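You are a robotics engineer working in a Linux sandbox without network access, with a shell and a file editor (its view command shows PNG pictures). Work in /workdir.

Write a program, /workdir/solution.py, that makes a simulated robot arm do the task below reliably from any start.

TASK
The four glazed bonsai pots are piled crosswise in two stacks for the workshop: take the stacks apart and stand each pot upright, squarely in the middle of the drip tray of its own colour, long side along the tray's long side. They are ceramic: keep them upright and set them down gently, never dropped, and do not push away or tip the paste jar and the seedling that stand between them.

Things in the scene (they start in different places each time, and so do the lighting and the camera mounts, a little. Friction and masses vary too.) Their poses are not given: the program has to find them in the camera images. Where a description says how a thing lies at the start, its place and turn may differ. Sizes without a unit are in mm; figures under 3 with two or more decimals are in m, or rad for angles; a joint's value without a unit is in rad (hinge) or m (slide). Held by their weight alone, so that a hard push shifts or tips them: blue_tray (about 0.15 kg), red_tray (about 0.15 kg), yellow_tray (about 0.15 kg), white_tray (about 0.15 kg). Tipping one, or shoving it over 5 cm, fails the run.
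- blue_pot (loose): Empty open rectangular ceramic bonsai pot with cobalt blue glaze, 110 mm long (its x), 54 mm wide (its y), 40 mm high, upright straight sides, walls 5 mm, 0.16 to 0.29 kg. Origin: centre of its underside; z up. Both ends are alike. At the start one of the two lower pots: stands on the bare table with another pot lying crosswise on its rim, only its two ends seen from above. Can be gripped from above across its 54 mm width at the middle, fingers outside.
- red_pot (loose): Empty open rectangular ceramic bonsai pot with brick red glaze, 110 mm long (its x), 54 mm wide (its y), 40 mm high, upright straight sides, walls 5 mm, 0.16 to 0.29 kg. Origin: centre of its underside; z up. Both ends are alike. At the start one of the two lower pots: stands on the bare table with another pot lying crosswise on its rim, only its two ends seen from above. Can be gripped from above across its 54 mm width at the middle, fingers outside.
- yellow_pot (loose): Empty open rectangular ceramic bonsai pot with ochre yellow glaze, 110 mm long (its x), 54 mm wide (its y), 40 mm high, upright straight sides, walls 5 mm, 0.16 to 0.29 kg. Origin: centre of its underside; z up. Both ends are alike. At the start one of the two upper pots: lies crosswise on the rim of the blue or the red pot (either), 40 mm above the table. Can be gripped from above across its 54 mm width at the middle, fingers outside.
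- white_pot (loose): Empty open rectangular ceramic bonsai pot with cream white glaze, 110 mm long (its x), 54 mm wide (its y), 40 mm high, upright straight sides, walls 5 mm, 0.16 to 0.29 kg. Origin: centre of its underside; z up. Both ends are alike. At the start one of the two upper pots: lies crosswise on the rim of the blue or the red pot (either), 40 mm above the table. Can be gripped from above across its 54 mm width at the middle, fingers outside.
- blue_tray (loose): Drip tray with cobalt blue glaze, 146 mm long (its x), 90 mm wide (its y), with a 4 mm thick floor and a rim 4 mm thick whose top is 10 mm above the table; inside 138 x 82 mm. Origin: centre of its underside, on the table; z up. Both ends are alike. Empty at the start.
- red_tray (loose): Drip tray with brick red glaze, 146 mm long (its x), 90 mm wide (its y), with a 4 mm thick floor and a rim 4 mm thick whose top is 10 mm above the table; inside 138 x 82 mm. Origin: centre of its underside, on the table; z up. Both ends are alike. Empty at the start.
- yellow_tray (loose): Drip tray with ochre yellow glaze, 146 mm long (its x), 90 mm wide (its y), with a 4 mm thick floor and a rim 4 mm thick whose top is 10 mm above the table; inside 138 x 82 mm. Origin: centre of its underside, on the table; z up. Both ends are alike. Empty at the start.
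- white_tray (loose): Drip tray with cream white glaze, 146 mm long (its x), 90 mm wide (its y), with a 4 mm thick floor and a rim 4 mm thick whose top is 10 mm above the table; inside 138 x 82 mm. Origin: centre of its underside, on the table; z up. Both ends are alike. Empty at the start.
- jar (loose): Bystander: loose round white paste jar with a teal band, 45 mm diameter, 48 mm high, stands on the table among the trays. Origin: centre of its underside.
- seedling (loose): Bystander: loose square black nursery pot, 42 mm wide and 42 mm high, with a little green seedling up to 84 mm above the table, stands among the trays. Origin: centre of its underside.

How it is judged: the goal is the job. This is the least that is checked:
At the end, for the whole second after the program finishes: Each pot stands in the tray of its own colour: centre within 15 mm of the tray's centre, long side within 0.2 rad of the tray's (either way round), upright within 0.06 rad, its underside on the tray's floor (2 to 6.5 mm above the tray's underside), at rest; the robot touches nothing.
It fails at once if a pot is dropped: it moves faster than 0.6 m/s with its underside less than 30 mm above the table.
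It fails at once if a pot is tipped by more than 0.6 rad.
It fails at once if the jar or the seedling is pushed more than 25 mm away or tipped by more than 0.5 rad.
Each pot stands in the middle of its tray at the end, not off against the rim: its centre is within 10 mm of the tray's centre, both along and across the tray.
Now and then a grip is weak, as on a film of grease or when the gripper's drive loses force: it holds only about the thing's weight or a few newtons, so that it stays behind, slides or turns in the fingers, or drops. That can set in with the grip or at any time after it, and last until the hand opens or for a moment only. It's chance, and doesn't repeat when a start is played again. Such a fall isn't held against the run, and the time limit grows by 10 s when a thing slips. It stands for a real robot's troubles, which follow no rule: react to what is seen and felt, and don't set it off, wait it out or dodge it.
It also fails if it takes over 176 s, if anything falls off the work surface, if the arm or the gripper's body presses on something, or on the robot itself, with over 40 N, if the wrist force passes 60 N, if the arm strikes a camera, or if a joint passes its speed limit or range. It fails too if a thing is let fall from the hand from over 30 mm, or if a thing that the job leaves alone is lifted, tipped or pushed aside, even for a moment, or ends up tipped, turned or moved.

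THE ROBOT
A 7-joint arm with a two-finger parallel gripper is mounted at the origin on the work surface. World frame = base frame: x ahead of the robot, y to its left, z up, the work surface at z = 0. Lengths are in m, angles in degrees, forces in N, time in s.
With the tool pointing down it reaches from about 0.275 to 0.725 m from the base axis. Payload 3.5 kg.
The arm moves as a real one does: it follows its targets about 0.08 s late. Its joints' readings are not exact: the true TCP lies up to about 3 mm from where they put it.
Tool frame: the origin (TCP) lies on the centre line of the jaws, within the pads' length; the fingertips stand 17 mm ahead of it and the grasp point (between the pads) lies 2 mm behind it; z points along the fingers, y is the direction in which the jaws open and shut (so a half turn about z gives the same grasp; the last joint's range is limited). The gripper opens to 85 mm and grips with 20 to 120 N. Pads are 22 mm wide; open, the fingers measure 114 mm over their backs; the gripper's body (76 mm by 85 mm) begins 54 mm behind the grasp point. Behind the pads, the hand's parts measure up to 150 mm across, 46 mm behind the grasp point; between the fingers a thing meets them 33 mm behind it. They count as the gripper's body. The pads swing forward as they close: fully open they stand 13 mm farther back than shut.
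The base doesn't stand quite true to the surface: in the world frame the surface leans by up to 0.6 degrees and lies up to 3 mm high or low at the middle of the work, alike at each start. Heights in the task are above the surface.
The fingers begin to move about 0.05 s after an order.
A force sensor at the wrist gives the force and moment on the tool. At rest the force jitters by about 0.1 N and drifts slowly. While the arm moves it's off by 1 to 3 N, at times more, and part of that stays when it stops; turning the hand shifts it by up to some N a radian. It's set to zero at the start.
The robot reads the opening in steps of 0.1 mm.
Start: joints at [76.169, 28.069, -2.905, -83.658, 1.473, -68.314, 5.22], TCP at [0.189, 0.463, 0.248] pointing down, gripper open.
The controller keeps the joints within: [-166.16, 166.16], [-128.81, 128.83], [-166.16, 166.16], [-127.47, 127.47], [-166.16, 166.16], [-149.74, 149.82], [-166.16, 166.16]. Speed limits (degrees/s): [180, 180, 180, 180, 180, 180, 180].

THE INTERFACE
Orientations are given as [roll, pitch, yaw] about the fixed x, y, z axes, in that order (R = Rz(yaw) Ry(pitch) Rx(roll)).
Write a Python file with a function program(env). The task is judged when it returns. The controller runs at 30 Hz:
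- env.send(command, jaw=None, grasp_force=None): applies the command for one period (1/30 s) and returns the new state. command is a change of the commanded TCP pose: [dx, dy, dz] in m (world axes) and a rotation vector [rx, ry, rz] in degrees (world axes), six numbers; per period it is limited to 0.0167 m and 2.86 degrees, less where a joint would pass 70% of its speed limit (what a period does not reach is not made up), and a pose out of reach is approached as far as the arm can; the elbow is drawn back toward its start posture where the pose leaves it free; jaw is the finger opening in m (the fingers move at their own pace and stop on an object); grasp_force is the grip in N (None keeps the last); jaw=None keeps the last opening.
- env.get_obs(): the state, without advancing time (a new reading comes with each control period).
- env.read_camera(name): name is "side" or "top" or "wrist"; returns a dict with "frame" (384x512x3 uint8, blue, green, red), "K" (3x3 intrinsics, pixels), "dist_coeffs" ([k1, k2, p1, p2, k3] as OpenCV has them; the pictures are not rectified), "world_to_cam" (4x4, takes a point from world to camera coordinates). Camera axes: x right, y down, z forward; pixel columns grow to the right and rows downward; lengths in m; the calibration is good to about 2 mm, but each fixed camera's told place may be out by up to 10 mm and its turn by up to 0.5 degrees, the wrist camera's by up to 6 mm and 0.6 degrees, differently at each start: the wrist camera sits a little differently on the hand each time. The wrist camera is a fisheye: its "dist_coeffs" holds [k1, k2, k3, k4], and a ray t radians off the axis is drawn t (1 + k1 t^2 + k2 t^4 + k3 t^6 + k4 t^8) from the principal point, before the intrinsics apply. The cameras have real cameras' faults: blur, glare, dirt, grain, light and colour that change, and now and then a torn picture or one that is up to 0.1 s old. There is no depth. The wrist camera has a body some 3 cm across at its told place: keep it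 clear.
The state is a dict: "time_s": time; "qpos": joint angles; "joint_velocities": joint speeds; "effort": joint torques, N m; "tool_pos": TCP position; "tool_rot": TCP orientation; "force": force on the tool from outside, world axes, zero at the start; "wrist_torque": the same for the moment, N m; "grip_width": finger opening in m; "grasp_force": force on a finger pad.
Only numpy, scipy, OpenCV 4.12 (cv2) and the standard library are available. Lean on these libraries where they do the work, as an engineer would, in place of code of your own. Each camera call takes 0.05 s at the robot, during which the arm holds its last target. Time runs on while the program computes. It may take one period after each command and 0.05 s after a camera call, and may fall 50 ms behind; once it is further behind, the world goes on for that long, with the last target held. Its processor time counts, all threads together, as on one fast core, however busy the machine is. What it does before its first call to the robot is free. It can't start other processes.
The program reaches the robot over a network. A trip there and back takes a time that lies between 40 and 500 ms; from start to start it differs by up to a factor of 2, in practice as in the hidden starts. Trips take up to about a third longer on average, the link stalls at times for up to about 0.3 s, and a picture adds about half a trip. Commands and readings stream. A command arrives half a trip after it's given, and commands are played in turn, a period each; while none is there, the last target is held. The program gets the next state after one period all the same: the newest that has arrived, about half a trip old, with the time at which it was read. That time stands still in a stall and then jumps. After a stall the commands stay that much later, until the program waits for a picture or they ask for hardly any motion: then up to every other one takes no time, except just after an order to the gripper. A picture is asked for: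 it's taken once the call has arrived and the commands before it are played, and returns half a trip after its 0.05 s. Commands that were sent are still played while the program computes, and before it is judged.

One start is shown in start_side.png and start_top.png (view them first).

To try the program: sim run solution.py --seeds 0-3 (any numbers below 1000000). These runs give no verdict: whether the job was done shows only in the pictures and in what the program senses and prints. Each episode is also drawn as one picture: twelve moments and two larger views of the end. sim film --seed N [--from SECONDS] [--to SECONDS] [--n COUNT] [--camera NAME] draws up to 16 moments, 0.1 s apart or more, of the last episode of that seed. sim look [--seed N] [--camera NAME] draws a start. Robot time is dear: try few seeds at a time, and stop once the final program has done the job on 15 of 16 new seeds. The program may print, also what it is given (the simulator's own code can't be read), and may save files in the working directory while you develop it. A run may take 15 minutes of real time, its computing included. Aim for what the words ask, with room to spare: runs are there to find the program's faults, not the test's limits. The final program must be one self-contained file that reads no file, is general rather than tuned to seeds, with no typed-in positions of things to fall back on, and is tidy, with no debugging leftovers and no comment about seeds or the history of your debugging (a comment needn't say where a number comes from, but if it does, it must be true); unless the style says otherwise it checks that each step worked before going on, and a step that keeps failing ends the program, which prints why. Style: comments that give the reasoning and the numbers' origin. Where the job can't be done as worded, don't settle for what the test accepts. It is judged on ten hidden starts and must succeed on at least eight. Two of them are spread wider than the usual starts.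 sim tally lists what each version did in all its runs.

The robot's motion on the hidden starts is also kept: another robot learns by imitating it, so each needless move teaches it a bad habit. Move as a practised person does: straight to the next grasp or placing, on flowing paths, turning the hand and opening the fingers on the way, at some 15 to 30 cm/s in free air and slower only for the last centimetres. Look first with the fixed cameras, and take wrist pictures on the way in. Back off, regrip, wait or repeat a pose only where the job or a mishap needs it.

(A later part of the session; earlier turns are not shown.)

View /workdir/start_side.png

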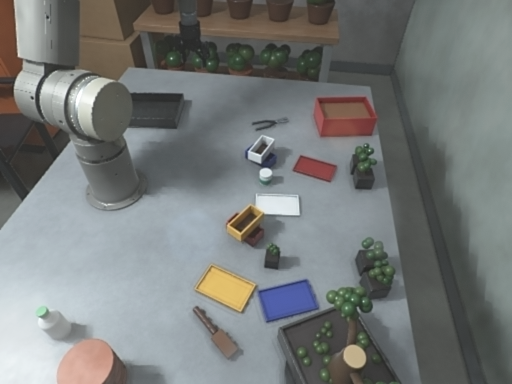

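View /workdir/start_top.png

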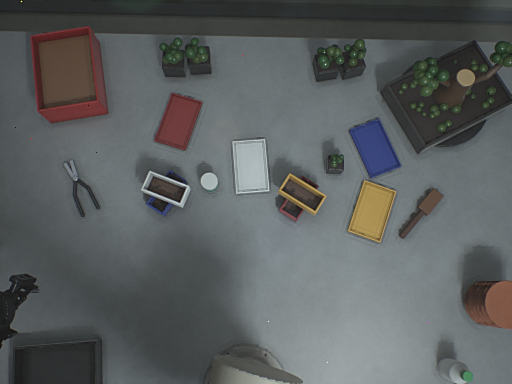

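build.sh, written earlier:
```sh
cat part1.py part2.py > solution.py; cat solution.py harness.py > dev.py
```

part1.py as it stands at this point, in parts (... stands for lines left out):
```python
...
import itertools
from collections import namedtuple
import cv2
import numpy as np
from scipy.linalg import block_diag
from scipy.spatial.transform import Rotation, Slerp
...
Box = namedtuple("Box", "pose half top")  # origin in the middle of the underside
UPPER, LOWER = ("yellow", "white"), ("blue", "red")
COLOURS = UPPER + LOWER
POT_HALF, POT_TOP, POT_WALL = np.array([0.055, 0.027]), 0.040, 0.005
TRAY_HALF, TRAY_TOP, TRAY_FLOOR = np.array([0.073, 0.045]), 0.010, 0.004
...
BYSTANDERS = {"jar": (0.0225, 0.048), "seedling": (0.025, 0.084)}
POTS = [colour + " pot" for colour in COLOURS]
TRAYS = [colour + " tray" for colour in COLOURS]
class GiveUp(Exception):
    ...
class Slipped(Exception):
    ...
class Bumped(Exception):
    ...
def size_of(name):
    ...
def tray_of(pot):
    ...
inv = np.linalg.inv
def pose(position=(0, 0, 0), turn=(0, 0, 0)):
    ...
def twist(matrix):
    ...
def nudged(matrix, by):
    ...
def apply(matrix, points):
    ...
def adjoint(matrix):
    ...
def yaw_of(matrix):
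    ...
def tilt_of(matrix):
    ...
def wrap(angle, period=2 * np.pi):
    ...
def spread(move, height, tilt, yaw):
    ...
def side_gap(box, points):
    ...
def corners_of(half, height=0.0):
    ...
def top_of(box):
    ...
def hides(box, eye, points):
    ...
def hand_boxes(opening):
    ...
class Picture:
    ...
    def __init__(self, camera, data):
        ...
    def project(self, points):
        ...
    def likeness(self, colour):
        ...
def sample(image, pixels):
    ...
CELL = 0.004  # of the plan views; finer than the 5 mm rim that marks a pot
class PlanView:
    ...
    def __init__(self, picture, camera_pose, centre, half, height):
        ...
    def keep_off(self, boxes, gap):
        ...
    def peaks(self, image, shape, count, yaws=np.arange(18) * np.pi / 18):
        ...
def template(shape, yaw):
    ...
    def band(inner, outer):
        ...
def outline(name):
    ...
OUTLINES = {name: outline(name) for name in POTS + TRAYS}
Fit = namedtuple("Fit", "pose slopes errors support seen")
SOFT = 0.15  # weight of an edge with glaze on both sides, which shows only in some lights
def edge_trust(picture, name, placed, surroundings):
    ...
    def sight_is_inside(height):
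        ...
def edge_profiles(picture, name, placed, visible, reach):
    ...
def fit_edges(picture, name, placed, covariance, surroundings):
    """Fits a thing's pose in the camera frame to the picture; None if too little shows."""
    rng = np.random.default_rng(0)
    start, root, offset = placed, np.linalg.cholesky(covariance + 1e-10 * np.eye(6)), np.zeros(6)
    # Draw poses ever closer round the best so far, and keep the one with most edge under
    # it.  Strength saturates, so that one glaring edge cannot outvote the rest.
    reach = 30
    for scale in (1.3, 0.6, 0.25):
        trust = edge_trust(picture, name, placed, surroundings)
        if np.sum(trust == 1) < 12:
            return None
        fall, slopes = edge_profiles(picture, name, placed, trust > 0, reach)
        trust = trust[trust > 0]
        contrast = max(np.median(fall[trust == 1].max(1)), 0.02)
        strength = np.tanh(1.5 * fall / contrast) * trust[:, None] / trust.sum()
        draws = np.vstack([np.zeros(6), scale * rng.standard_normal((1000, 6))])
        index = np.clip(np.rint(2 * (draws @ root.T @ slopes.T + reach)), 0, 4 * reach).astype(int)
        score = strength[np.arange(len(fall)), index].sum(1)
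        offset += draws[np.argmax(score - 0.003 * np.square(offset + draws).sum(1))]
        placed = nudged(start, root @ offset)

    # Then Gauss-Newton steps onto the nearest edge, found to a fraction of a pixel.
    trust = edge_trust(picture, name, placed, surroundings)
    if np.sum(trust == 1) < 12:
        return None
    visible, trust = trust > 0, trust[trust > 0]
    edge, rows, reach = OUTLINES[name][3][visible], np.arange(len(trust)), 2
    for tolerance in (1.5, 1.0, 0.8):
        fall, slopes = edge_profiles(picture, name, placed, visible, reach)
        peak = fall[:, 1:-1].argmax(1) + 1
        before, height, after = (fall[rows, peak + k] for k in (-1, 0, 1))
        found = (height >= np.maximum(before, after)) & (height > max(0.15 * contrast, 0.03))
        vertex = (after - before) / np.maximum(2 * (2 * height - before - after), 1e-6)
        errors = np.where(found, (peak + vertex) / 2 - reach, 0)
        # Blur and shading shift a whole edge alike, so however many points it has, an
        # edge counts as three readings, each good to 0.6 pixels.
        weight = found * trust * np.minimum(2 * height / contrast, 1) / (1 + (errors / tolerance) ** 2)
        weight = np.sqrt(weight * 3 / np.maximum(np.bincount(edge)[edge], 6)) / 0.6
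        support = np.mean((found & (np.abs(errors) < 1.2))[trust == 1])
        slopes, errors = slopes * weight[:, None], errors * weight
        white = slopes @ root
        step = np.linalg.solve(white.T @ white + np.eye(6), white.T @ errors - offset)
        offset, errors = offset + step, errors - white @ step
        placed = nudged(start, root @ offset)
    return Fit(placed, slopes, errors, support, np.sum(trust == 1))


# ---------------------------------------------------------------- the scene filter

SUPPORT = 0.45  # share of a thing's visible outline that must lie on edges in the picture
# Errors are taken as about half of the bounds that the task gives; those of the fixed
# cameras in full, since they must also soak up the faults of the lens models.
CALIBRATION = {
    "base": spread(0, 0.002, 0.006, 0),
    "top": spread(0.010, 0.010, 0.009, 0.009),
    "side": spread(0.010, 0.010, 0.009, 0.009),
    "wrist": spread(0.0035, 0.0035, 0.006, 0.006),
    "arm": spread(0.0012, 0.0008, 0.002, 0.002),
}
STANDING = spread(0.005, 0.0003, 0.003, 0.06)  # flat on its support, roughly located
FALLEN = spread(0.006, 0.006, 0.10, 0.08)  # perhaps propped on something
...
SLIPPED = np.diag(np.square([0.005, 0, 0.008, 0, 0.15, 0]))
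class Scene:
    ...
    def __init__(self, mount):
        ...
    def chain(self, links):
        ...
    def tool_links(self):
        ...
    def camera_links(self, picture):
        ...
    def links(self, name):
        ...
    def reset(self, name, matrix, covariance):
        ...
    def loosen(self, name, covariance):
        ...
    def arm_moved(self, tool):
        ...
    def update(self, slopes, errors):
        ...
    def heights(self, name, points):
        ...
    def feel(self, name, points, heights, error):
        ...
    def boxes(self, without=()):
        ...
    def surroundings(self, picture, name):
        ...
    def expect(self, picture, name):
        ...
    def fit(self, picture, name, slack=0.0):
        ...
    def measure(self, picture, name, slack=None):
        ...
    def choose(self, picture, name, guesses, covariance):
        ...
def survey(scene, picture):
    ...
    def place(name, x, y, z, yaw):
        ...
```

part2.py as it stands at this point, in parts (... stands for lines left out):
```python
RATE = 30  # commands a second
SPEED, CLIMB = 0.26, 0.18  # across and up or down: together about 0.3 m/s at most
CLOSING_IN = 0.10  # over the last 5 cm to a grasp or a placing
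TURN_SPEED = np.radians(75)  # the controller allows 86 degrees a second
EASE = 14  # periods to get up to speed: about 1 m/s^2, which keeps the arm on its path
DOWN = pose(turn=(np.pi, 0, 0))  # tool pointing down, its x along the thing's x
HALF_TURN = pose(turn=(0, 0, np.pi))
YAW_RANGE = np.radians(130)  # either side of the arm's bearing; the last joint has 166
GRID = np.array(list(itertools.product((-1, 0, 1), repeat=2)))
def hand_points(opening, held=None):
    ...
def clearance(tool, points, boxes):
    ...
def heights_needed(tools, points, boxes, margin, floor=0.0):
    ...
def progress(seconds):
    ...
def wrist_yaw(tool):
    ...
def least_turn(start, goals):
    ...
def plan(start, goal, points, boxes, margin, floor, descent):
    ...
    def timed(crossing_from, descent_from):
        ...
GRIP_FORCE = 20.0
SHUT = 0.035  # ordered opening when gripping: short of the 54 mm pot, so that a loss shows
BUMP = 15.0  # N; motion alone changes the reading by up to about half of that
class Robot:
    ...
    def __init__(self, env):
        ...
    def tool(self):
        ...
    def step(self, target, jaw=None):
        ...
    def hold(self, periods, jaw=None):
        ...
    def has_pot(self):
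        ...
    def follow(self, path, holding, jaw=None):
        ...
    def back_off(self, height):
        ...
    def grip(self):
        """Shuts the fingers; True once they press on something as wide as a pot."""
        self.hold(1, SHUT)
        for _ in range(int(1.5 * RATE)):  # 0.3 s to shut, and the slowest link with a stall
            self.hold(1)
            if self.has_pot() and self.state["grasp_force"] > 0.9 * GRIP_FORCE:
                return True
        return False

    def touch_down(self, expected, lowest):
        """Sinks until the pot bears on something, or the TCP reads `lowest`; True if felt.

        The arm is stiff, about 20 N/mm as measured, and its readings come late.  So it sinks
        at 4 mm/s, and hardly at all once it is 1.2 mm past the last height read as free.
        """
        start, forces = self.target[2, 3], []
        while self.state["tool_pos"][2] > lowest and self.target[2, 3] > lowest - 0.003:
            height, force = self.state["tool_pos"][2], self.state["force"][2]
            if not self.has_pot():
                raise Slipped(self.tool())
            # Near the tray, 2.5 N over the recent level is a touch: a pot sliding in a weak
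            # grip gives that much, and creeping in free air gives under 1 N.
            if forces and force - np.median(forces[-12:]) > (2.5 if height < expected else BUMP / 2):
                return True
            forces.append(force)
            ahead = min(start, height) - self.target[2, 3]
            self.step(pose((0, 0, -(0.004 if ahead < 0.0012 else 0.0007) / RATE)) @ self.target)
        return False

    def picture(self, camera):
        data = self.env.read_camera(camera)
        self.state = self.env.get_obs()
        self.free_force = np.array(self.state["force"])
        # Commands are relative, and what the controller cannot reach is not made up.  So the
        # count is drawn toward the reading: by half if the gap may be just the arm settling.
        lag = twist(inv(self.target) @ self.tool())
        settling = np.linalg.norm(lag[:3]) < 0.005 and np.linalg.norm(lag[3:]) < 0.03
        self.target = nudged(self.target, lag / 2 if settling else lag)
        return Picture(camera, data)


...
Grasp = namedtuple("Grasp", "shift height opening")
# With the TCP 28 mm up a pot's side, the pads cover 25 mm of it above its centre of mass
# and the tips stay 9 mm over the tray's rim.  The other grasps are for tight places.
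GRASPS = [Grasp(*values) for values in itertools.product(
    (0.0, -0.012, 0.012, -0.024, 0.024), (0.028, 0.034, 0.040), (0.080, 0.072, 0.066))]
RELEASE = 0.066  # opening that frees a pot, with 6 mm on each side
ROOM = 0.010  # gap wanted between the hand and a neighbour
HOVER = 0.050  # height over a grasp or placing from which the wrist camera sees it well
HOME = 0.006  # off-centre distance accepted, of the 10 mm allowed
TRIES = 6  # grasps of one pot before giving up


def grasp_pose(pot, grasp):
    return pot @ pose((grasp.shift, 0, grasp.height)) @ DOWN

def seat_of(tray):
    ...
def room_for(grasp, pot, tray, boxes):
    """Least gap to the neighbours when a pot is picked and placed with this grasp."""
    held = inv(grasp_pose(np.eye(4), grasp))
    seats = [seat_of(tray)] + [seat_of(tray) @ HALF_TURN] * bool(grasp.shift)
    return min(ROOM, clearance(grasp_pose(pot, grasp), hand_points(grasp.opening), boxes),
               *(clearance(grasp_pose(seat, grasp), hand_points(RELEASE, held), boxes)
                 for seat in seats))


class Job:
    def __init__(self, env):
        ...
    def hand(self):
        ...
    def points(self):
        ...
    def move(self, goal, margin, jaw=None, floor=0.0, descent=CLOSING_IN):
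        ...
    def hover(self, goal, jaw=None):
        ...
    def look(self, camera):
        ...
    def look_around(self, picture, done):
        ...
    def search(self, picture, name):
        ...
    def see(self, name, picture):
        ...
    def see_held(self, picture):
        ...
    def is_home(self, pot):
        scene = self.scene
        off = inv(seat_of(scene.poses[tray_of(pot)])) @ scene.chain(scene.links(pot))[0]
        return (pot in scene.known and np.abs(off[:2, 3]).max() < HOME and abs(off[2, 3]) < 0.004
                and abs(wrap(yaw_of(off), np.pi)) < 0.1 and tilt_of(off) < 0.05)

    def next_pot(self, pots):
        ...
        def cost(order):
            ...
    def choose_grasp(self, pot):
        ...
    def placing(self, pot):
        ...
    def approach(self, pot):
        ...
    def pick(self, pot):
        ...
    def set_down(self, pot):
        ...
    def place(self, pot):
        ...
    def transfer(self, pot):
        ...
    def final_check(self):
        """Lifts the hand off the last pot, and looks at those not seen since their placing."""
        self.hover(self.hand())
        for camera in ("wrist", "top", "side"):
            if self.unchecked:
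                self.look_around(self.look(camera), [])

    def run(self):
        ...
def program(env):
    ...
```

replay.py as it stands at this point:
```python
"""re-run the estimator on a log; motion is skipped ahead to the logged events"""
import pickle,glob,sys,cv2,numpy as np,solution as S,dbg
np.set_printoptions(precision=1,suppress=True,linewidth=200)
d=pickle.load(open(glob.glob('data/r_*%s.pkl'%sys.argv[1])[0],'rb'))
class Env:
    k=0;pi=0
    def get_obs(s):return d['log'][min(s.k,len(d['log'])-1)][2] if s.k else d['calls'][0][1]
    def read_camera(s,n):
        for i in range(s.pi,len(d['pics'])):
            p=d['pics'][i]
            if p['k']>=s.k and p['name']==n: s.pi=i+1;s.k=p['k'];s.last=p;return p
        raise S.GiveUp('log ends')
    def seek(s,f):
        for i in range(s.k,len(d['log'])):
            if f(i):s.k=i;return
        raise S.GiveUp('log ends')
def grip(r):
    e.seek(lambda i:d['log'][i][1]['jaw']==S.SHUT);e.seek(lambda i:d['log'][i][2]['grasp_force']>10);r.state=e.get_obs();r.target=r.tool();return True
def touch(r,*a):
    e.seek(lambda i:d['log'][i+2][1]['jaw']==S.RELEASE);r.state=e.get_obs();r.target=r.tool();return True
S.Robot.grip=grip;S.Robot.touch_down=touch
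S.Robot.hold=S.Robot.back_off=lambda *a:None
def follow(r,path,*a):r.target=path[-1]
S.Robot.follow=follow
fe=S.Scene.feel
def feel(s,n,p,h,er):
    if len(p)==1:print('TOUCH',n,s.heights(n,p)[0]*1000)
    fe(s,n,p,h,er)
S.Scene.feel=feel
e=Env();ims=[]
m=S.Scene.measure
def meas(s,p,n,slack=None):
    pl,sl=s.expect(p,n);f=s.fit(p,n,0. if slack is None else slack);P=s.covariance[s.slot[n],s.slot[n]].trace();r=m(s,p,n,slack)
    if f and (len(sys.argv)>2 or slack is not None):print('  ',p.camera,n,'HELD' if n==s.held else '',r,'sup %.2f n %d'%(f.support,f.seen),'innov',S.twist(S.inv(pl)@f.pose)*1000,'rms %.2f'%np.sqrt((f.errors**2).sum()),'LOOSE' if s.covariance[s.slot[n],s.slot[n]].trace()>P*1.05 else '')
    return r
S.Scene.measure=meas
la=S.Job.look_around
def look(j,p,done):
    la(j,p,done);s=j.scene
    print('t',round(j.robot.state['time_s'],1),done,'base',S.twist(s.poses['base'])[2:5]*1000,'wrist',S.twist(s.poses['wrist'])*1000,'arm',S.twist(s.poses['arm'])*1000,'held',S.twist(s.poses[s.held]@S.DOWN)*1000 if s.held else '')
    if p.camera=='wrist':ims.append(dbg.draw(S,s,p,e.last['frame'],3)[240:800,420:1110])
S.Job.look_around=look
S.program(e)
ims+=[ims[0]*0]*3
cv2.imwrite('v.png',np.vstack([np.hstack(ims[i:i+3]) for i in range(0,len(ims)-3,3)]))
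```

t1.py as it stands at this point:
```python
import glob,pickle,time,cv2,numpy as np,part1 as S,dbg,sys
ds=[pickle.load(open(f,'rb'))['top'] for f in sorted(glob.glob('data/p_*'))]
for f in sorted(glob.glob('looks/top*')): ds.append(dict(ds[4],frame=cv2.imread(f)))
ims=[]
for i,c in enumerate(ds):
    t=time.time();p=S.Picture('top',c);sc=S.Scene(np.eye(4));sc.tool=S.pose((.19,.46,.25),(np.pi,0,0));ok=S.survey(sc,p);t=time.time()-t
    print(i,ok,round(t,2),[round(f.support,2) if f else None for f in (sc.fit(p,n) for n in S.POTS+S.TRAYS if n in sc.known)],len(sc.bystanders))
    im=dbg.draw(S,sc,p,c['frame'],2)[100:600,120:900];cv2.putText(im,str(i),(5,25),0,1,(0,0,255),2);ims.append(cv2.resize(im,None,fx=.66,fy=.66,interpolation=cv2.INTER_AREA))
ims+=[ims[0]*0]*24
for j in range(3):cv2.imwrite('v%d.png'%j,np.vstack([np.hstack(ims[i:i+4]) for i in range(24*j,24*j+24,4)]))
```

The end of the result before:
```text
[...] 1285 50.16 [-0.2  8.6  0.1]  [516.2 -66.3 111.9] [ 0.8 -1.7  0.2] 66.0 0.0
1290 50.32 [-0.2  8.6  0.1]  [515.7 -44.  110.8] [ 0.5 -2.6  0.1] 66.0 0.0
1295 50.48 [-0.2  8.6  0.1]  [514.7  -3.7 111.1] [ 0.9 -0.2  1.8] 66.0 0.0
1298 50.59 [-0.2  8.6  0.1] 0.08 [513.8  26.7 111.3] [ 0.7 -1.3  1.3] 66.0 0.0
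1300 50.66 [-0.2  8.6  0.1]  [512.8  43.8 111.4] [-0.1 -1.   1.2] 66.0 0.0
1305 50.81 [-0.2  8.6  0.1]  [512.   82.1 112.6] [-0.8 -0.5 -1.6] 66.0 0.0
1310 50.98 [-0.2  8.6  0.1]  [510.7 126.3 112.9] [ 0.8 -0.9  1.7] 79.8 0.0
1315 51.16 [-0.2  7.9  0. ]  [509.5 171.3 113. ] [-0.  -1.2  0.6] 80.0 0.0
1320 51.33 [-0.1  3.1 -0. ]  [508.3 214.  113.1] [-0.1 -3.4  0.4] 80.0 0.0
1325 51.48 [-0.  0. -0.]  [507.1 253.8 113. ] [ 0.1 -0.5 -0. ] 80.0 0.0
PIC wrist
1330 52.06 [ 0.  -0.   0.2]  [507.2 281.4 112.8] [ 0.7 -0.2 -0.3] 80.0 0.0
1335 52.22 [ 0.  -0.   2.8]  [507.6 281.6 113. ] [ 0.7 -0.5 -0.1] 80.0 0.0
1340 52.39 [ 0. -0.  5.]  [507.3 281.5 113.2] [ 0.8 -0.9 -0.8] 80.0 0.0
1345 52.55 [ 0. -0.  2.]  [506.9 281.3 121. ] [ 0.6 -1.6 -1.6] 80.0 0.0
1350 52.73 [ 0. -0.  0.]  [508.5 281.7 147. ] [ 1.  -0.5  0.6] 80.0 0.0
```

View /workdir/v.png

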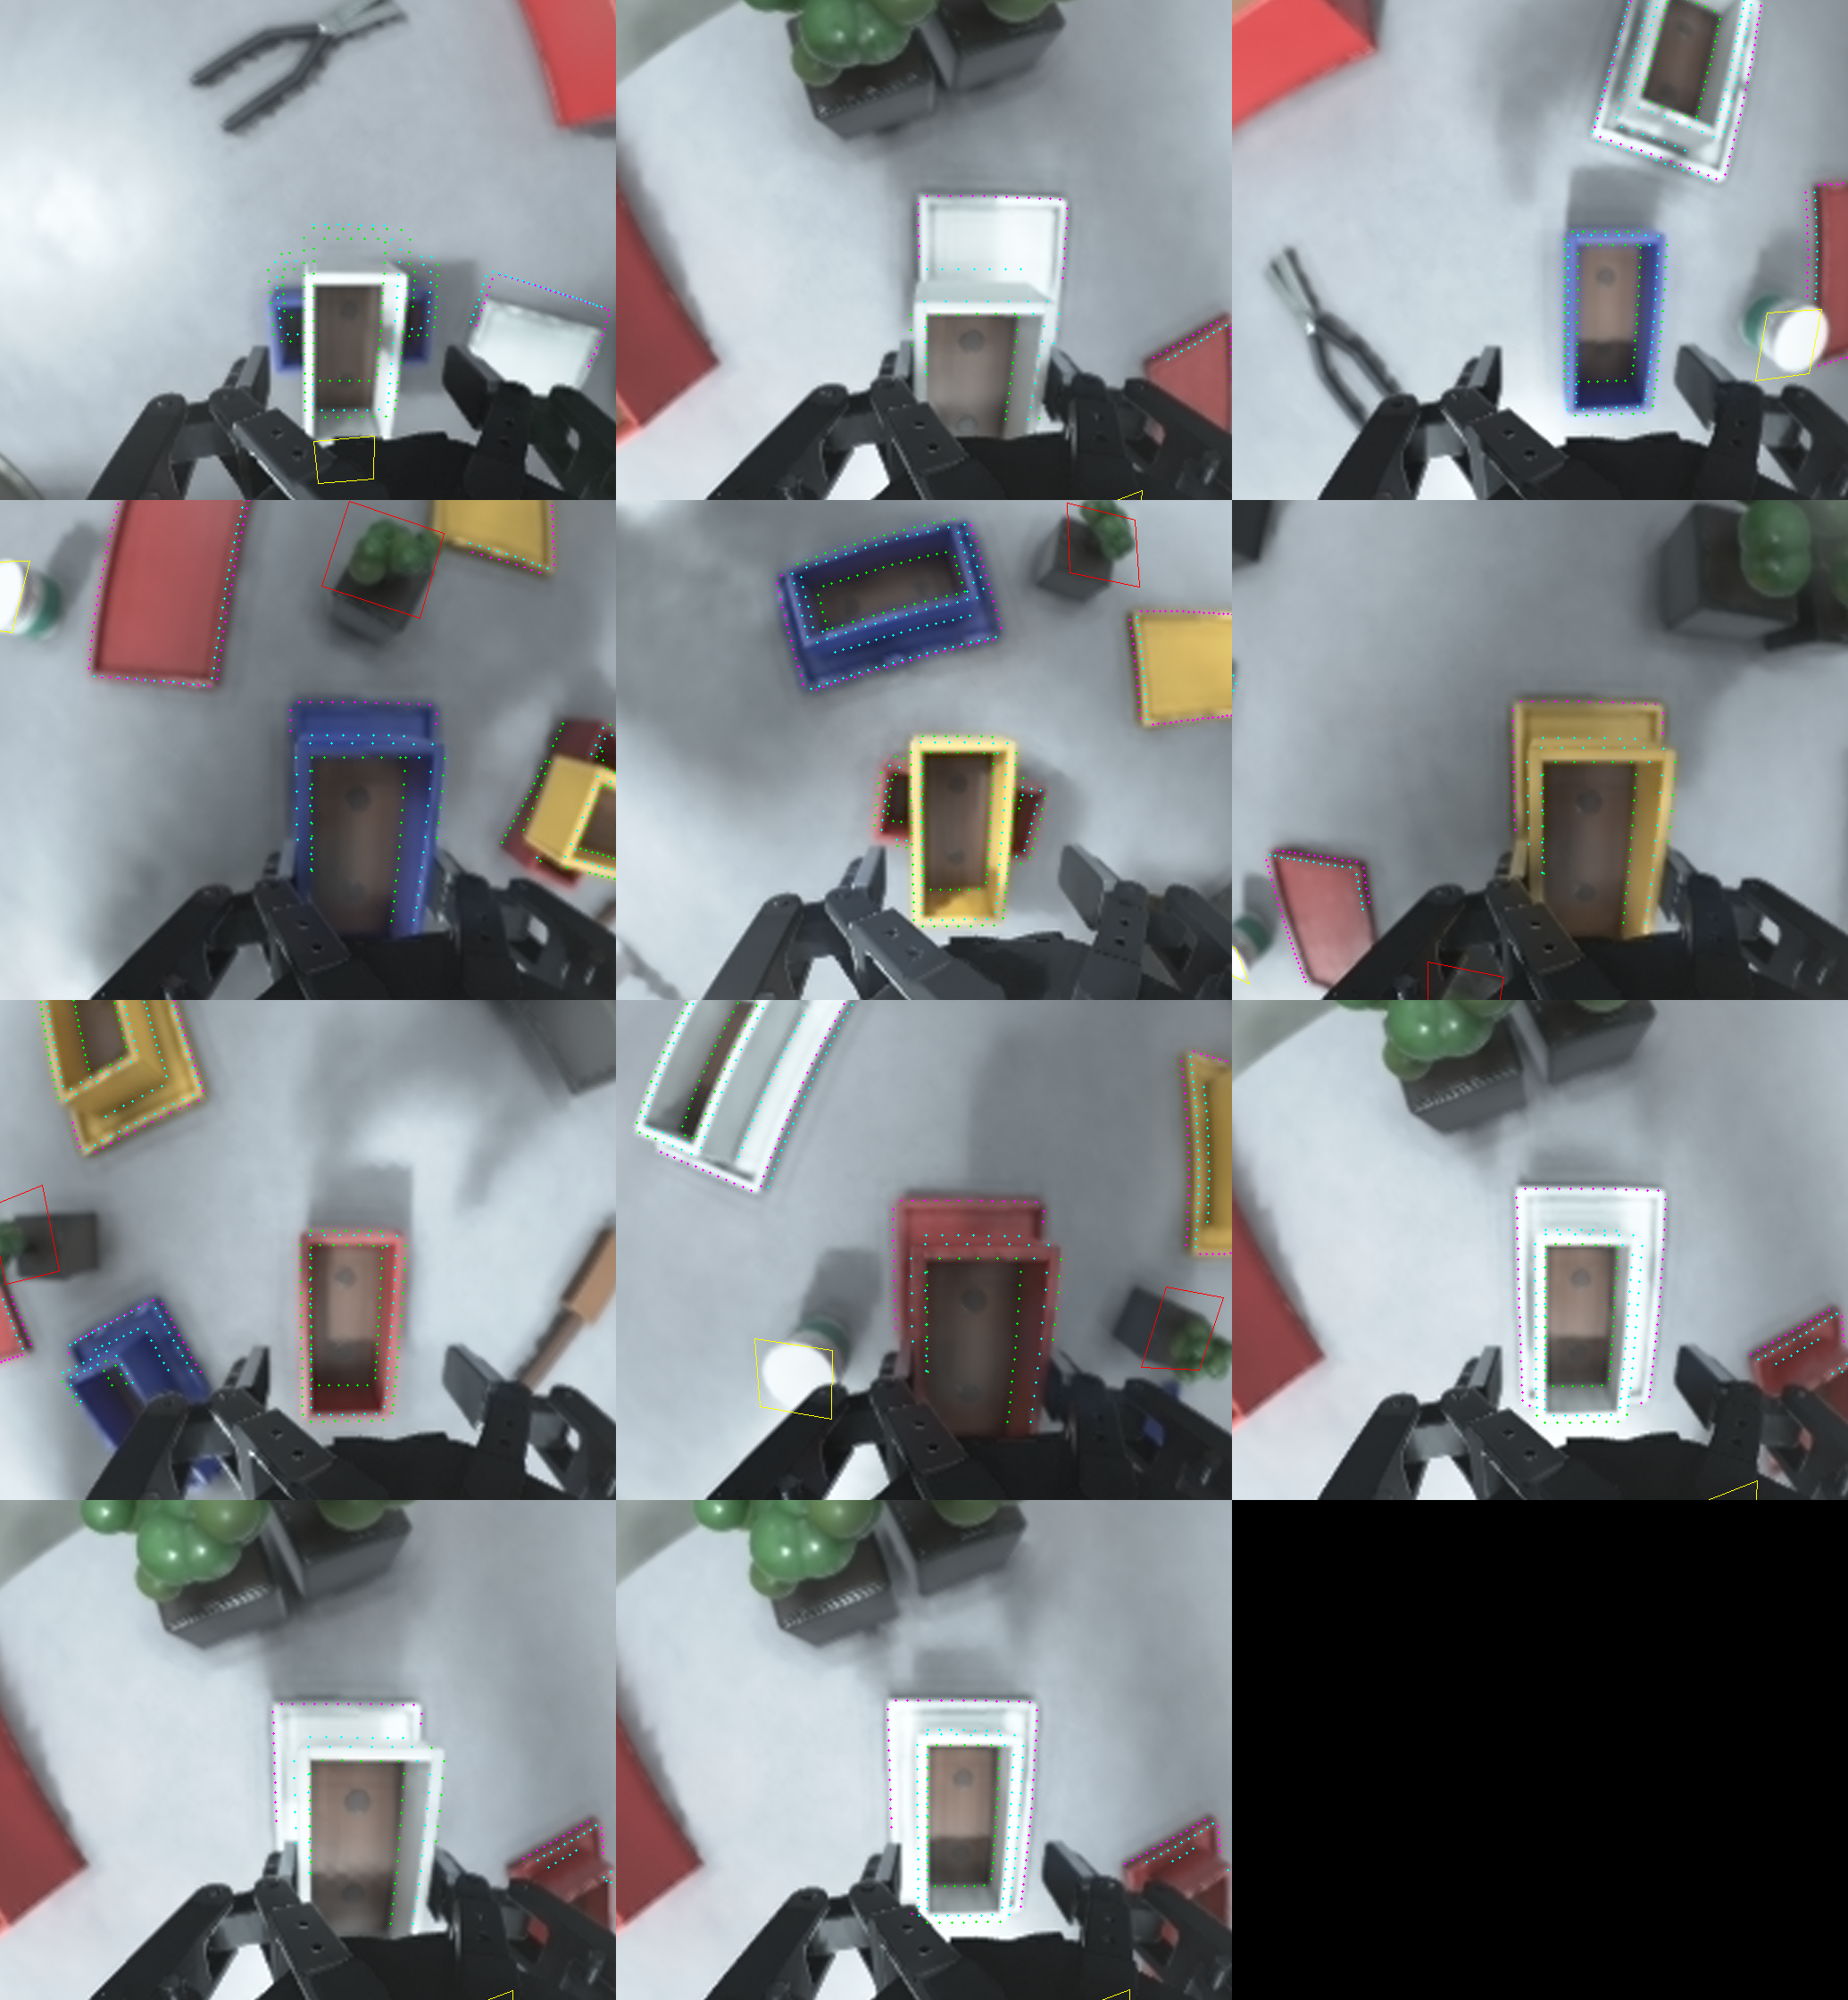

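```bash
cd /workdir; python3 - <<'E'
def rep(a,b):
    global s
    assert s.count(a)==1,a
    s=s.replace(a,b)
s=open('part1.py').read()
a=s.index("    # Draw poses ever closer");b=s.index("        trust = edge_trust(picture, name, placed, surroundings)\n        if np.sum")
s=s[:a]+'''    # Poses are tried by the thousand, in units of their uncertainty, and the one with most
    # edge under it is kept: random ones, then a sweep along each axis, since the ends and the
    # sides can be matched apart.  Strength saturates, so one glaring edge cannot outvote all.
    axes = root / np.linalg.norm(root, axis=1, keepdims=True)
    sweeps = [np.linspace(-4, 4, 121)[:, None] * axes[k] for k in (1, 0, 5, 2, 4)]
    reach = 30
    for scale in (1.3, 0.6, 0.25):
'''+s[b:]
a=s.index("        draws = np.vstack");b=s.index("        placed = nudged(start, root @ offset)\n\n")
s=s[:a]+'''        moves, sampled_at = root.T @ slopes.T, offset
        for draws in [scale * np.vstack([np.zeros(6), rng.standard_normal((1000, 6))])] + sweeps:
            tried = offset + draws
            index = np.clip(np.rint(2 * ((tried - sampled_at) @ moves + reach)), 0, 4 * reach)
            score = strength[np.arange(len(fall)), index.astype(int)].sum(1)
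            offset = tried[np.argmax(score - 0.003 * np.square(tried).sum(1))]
'''+s[b:]
rep('''        support = np.mean((found & (np.abs(errors) < 1.2))[trust == 1])
''','''        matched = found & (np.abs(errors) < 1.2)
''')
rep('''    return Fit(placed''','''    # Both the ends and the sides must match, or the thing may have slid along the others.
    groups = [matched[(trust == 1) & (edge // 2 % 2 == axis)] for axis in (0, 1)]
    support = min(group.mean() for group in groups if len(group) > 4)
    return Fit(placed''')
rep('"arm": spread(0.0012, 0.0008, 0.002, 0.002)','"arm": spread(0.0012, 0.0011, 0.002, 0.002)')
open('part1.py','w').write(s)

s=open('part2.py').read()
a=s.index("        The arm is stiff");b=s.index("        return False\n\n    def picture")
s=s[:a]+'''        The arm is stiff, about 20 N/mm as measured, and a touch is known only a round trip
        later.  So it sinks 1.1 mm in that time, and waits whenever the readings stall.
        """
        speed = np.clip(0.0011 / np.median(self.delays), 0.0015, 0.005)
        forces, times = [], [-1.0, -1.0]
        while self.state["tool_pos"][2] > lowest and self.target[2, 3] > lowest - 0.005:
            height, force = self.state["tool_pos"][2], self.state["force"][2]
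            if not self.has_pot():
                raise Slipped(self.tool())
            # Near the tray, 2.5 N over the recent level is a touch: a pot sliding in a weak
            # grip gives that much, and creeping in free air gives about 1 N.
            if forces and force - np.median(forces[-15:]) > (2.5 if height < expected else BUMP / 2):
                return True
            forces.append(force)
            times.append(self.state["time_s"])
            self.step(pose((0, 0, -speed / RATE * (times[-1] > times[-3]))) @ self.target)
'''+s[b:]
rep('''        data = self.env.read_camera(camera)
        self.state = self.env.get_obs()
''','''        asked = self.env.get_obs()["time_s"]
        data = self.env.read_camera(camera)
        self.state = self.env.get_obs()
        self.delays.append(max(self.state["time_s"] - asked, 0.1))
''')
rep('''in free air

    def tool''','''in free air
        self.delays = []  # what pictures took: about as long as a command takes to be felt

    def tool''')
rep("HOME = 0.006","HOME = 0.007")
rep("abs(off[2, 3]) < 0.004","abs(off[2, 3]) < 0.005")
rep('''    return min(ROOM, clearance(grasp_pose(pot''','''    if grasp.shift and max(np.hypot(*grasp_pose(at, grasp)[:2, 3]) for at in [pot] + seats) > 0.72:
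        return -np.inf  # gripping off the middle would take the arm to the end of its reach
    return min(ROOM, clearance(grasp_pose(pot''')
rep('''        self.hover(self.hand())
        for camera''','''        if self.unchecked:
            self.hover(self.hand())
        for camera''')
rep('''        """Lifts the hand off the last pot, and looks at those not seen since their placing."""''','''        """Lifts the hand off the pot just placed, and looks at those not yet seen in place."""''')
open('part2.py','w').write(s)
s=open('replay.py').read()
s=s.replace("    pl,sl=s.expect","    if ALL:pass\n    pl,sl=s.expect").replace("e=Env();","ALL=0;e=Env();")
open('replay.py','w').write(s)
E
sh build.sh; python3 replay.py 154284619 | head -8; python3 replay.py 035761902520;  sed -i 's/part1 as S/solution as S/; s/\[round(f.support,2) if/[round(float(f.support),2) if/' t1.py; python3 t1.py | awk '$2=="False" || /0\.[0-5]/' | cut -c1-90 | head -40
```

View /workdir/v.png

```text
t 0.0 [] base [-0.1 -2.8  0.6] wrist [0. 0. 0. 0. 0. 0.] arm [0. 0. 0. 0. 0. 0.] held 
   wrist white pot  True sup 1.00 n 71 innov [-22.6  -5.6   1.2   0.4   4.4 -10.3] rms 2.04 
t 4.5 ['white pot'] base [-0.8 -2.8 -0.8] wrist [ -3.2 -10.   -0.8   5.3   4.7   2.8] arm [ 1.2 -0.4  0.2 -0.7  0.1  0.3] held 
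   wrist white pot HELD True sup 0.88 n 31 innov [ -0.   -0.6  -1.6  -0.6 -11.3  -2.6] rms 1.61 
   wrist white tray  True sup 1.00 n 29 innov [-10.3  10.1  -0.6   0.3   0.9  -3.5] rms 0.84 
t 8.8 ['white pot', 'white tray'] base [-1.  -2.3 -1.6] wrist [-3.8 -5.   0.9  0.2  4.5  0.8] arm [-0.8 -1.4  0.1  0.3 -0.1 -1.2] held [-17.8  -0.1  28.3  -0.8   0.4   0.9]
white pot: did not touch down as expected, looking again
white pot: slipped out of the fingers
t 0.0 [] base [ 0.1 -6.1 -3.6] wrist [0. 0. 0. 0. 0. 0.] arm [0. 0. 0. 0. 0. 0.] held 
   wrist yellow pot  True sup 0.77 n 74 innov [-17.2  -7.1   3.6  -7.6   3.7  21. ] rms 2.86 
t 5.8 ['yellow pot'] base [-0.8 -5.  -4.4] wrist [-2.6 -7.6  1.2  2.2  3.6  8.3] arm [ 0.8 -0.3  0.3 -0.7 -0.1  0.8] held 
   wrist yellow pot HELD True sup 0.78 n 38 innov [ -4.5  -3.5   2.7  -0.6 111.9  -4.1] rms 1.81 
   wrist yellow tray  True sup 0.95 n 33 innov [-1.4 -7.4 -0.1 -0.4 -0.1 -3. ] rms 0.84 
t 10.7 ['yellow pot', 'yellow tray'] base [-1.  -5.1 -6.7] wrist [-5.7 -6.6  1.6  1.7 -1.3 12.9] arm [ 0.9 -1.5 -0.3  0.4  0.4  0.2] held [-1.3 -0.1 27.5 -3.1 -9.   1.5]
TOUCH yellow pot [5.4]
   wrist white pot  True sup 0.68 n 89 innov [-1.8  1.4  0.6 -1.5 -0.9  2.9] rms 2.17 
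t 15.4 ['white pot'] base [-1.1 -6.3 -5.8] wrist [-5.6 -6.3  1.6  1.5 -1.7 11.6] arm [ 0.9  0.5  0.3 -0.  -0.1  0.2] held 
white pot: slipped out of the fingers
t 23.5 ['white pot'] base [-1.3 -6.8 -6. ] wrist [-5.5 -4.6  2.5 -0.  -1.7 10.9] arm [-1.2 -1.9  0.8  1.  -1.  -1.6] held 
white pot: slipped out of the fingers
Stopped: log ends.
1 True 0.91 [1.0, 0.68, 0.88, 0.59, 1.0, 1.0, 1.0, 1.0] 2
9 True 0.94 [0.48, 0.8, 0.79, 0.62, 1.0, 1.0, 1.0, 1.0] 2
11 True 0.94 [0.96, 0.74, 0.62, 0.5, 1.0, 1.0, 1.0, 1.0] 2
12 True 0.91 [0.79, 0.76, 0.5, 0.62, 1.0, 1.0, 1.0, 1.0] 2
13 True 0.98 [0.57, 0.77, 0.54, 0.67, 1.0, 1.0, 1.0, 1.0] 2
19 True 0.97 [1.0, 0.96, 1.0, 0.55, 1.0, 1.0, 1.0, 1.0] 2
20 True 0.91 [0.58, 0.9, 0.79, 0.64, 1.0, 1.0, 1.0, 1.0] 2
24 True 0.92 [0.65, 0.76, 0.52, 0.77, 1.0, 1.0, 1.0, 1.0] 2
30 True 0.87 [0.56, 0.79, 0.65, 0.7, 1.0, 0.87, 1.0, 1.0] 2
31 True 0.87 [0.51, 1.0, 0.7, 0.77, 1.0, 1.0, 1.0, 1.0] 2
33 True 0.85 [0.59, 0.75, 0.63, 0.61, 1.0, 1.0, 1.0, 1.0] 2
34 True 0.86 [0.91, 0.94, 0.59, 0.79, 1.0, 1.0, 1.0, 1.0] 2
35 True 0.86 [0.73, 0.79, 0.52, 0.67, 1.0, 1.0, 1.0, 1.0] 2
42 True 0.96 [0.83, 0.78, 0.58, 0.68, 1.0, 1.0, 1.0, 1.0] 2
47 True 0.92 [0.58, 0.82, 0.75, 0.59, 1.0, 1.0, 1.0, 1.0] 2
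55 True 0.84 [0.73, 0.77, 0.55, 0.88, 1.0, 1.0, 1.0, 1.0] 2
57 True 0.91 [0.72, 0.79, 0.58, 0.71, 1.0, 1.0, 1.0, 1.0] 2
63 True 0.88 [0.9, 1.0, 0.67, 0.54, 1.0, 1.0, 1.0, 1.0] 2
64 True 0.89 [0.96, 0.85, 0.5, 0.52, 1.0, 1.0, 1.0, 1.0] 2
66 True 0.86 [0.79, 0.72, 0.55, 1.0, 1.0, 1.0, 1.0, 1.0] 2
```

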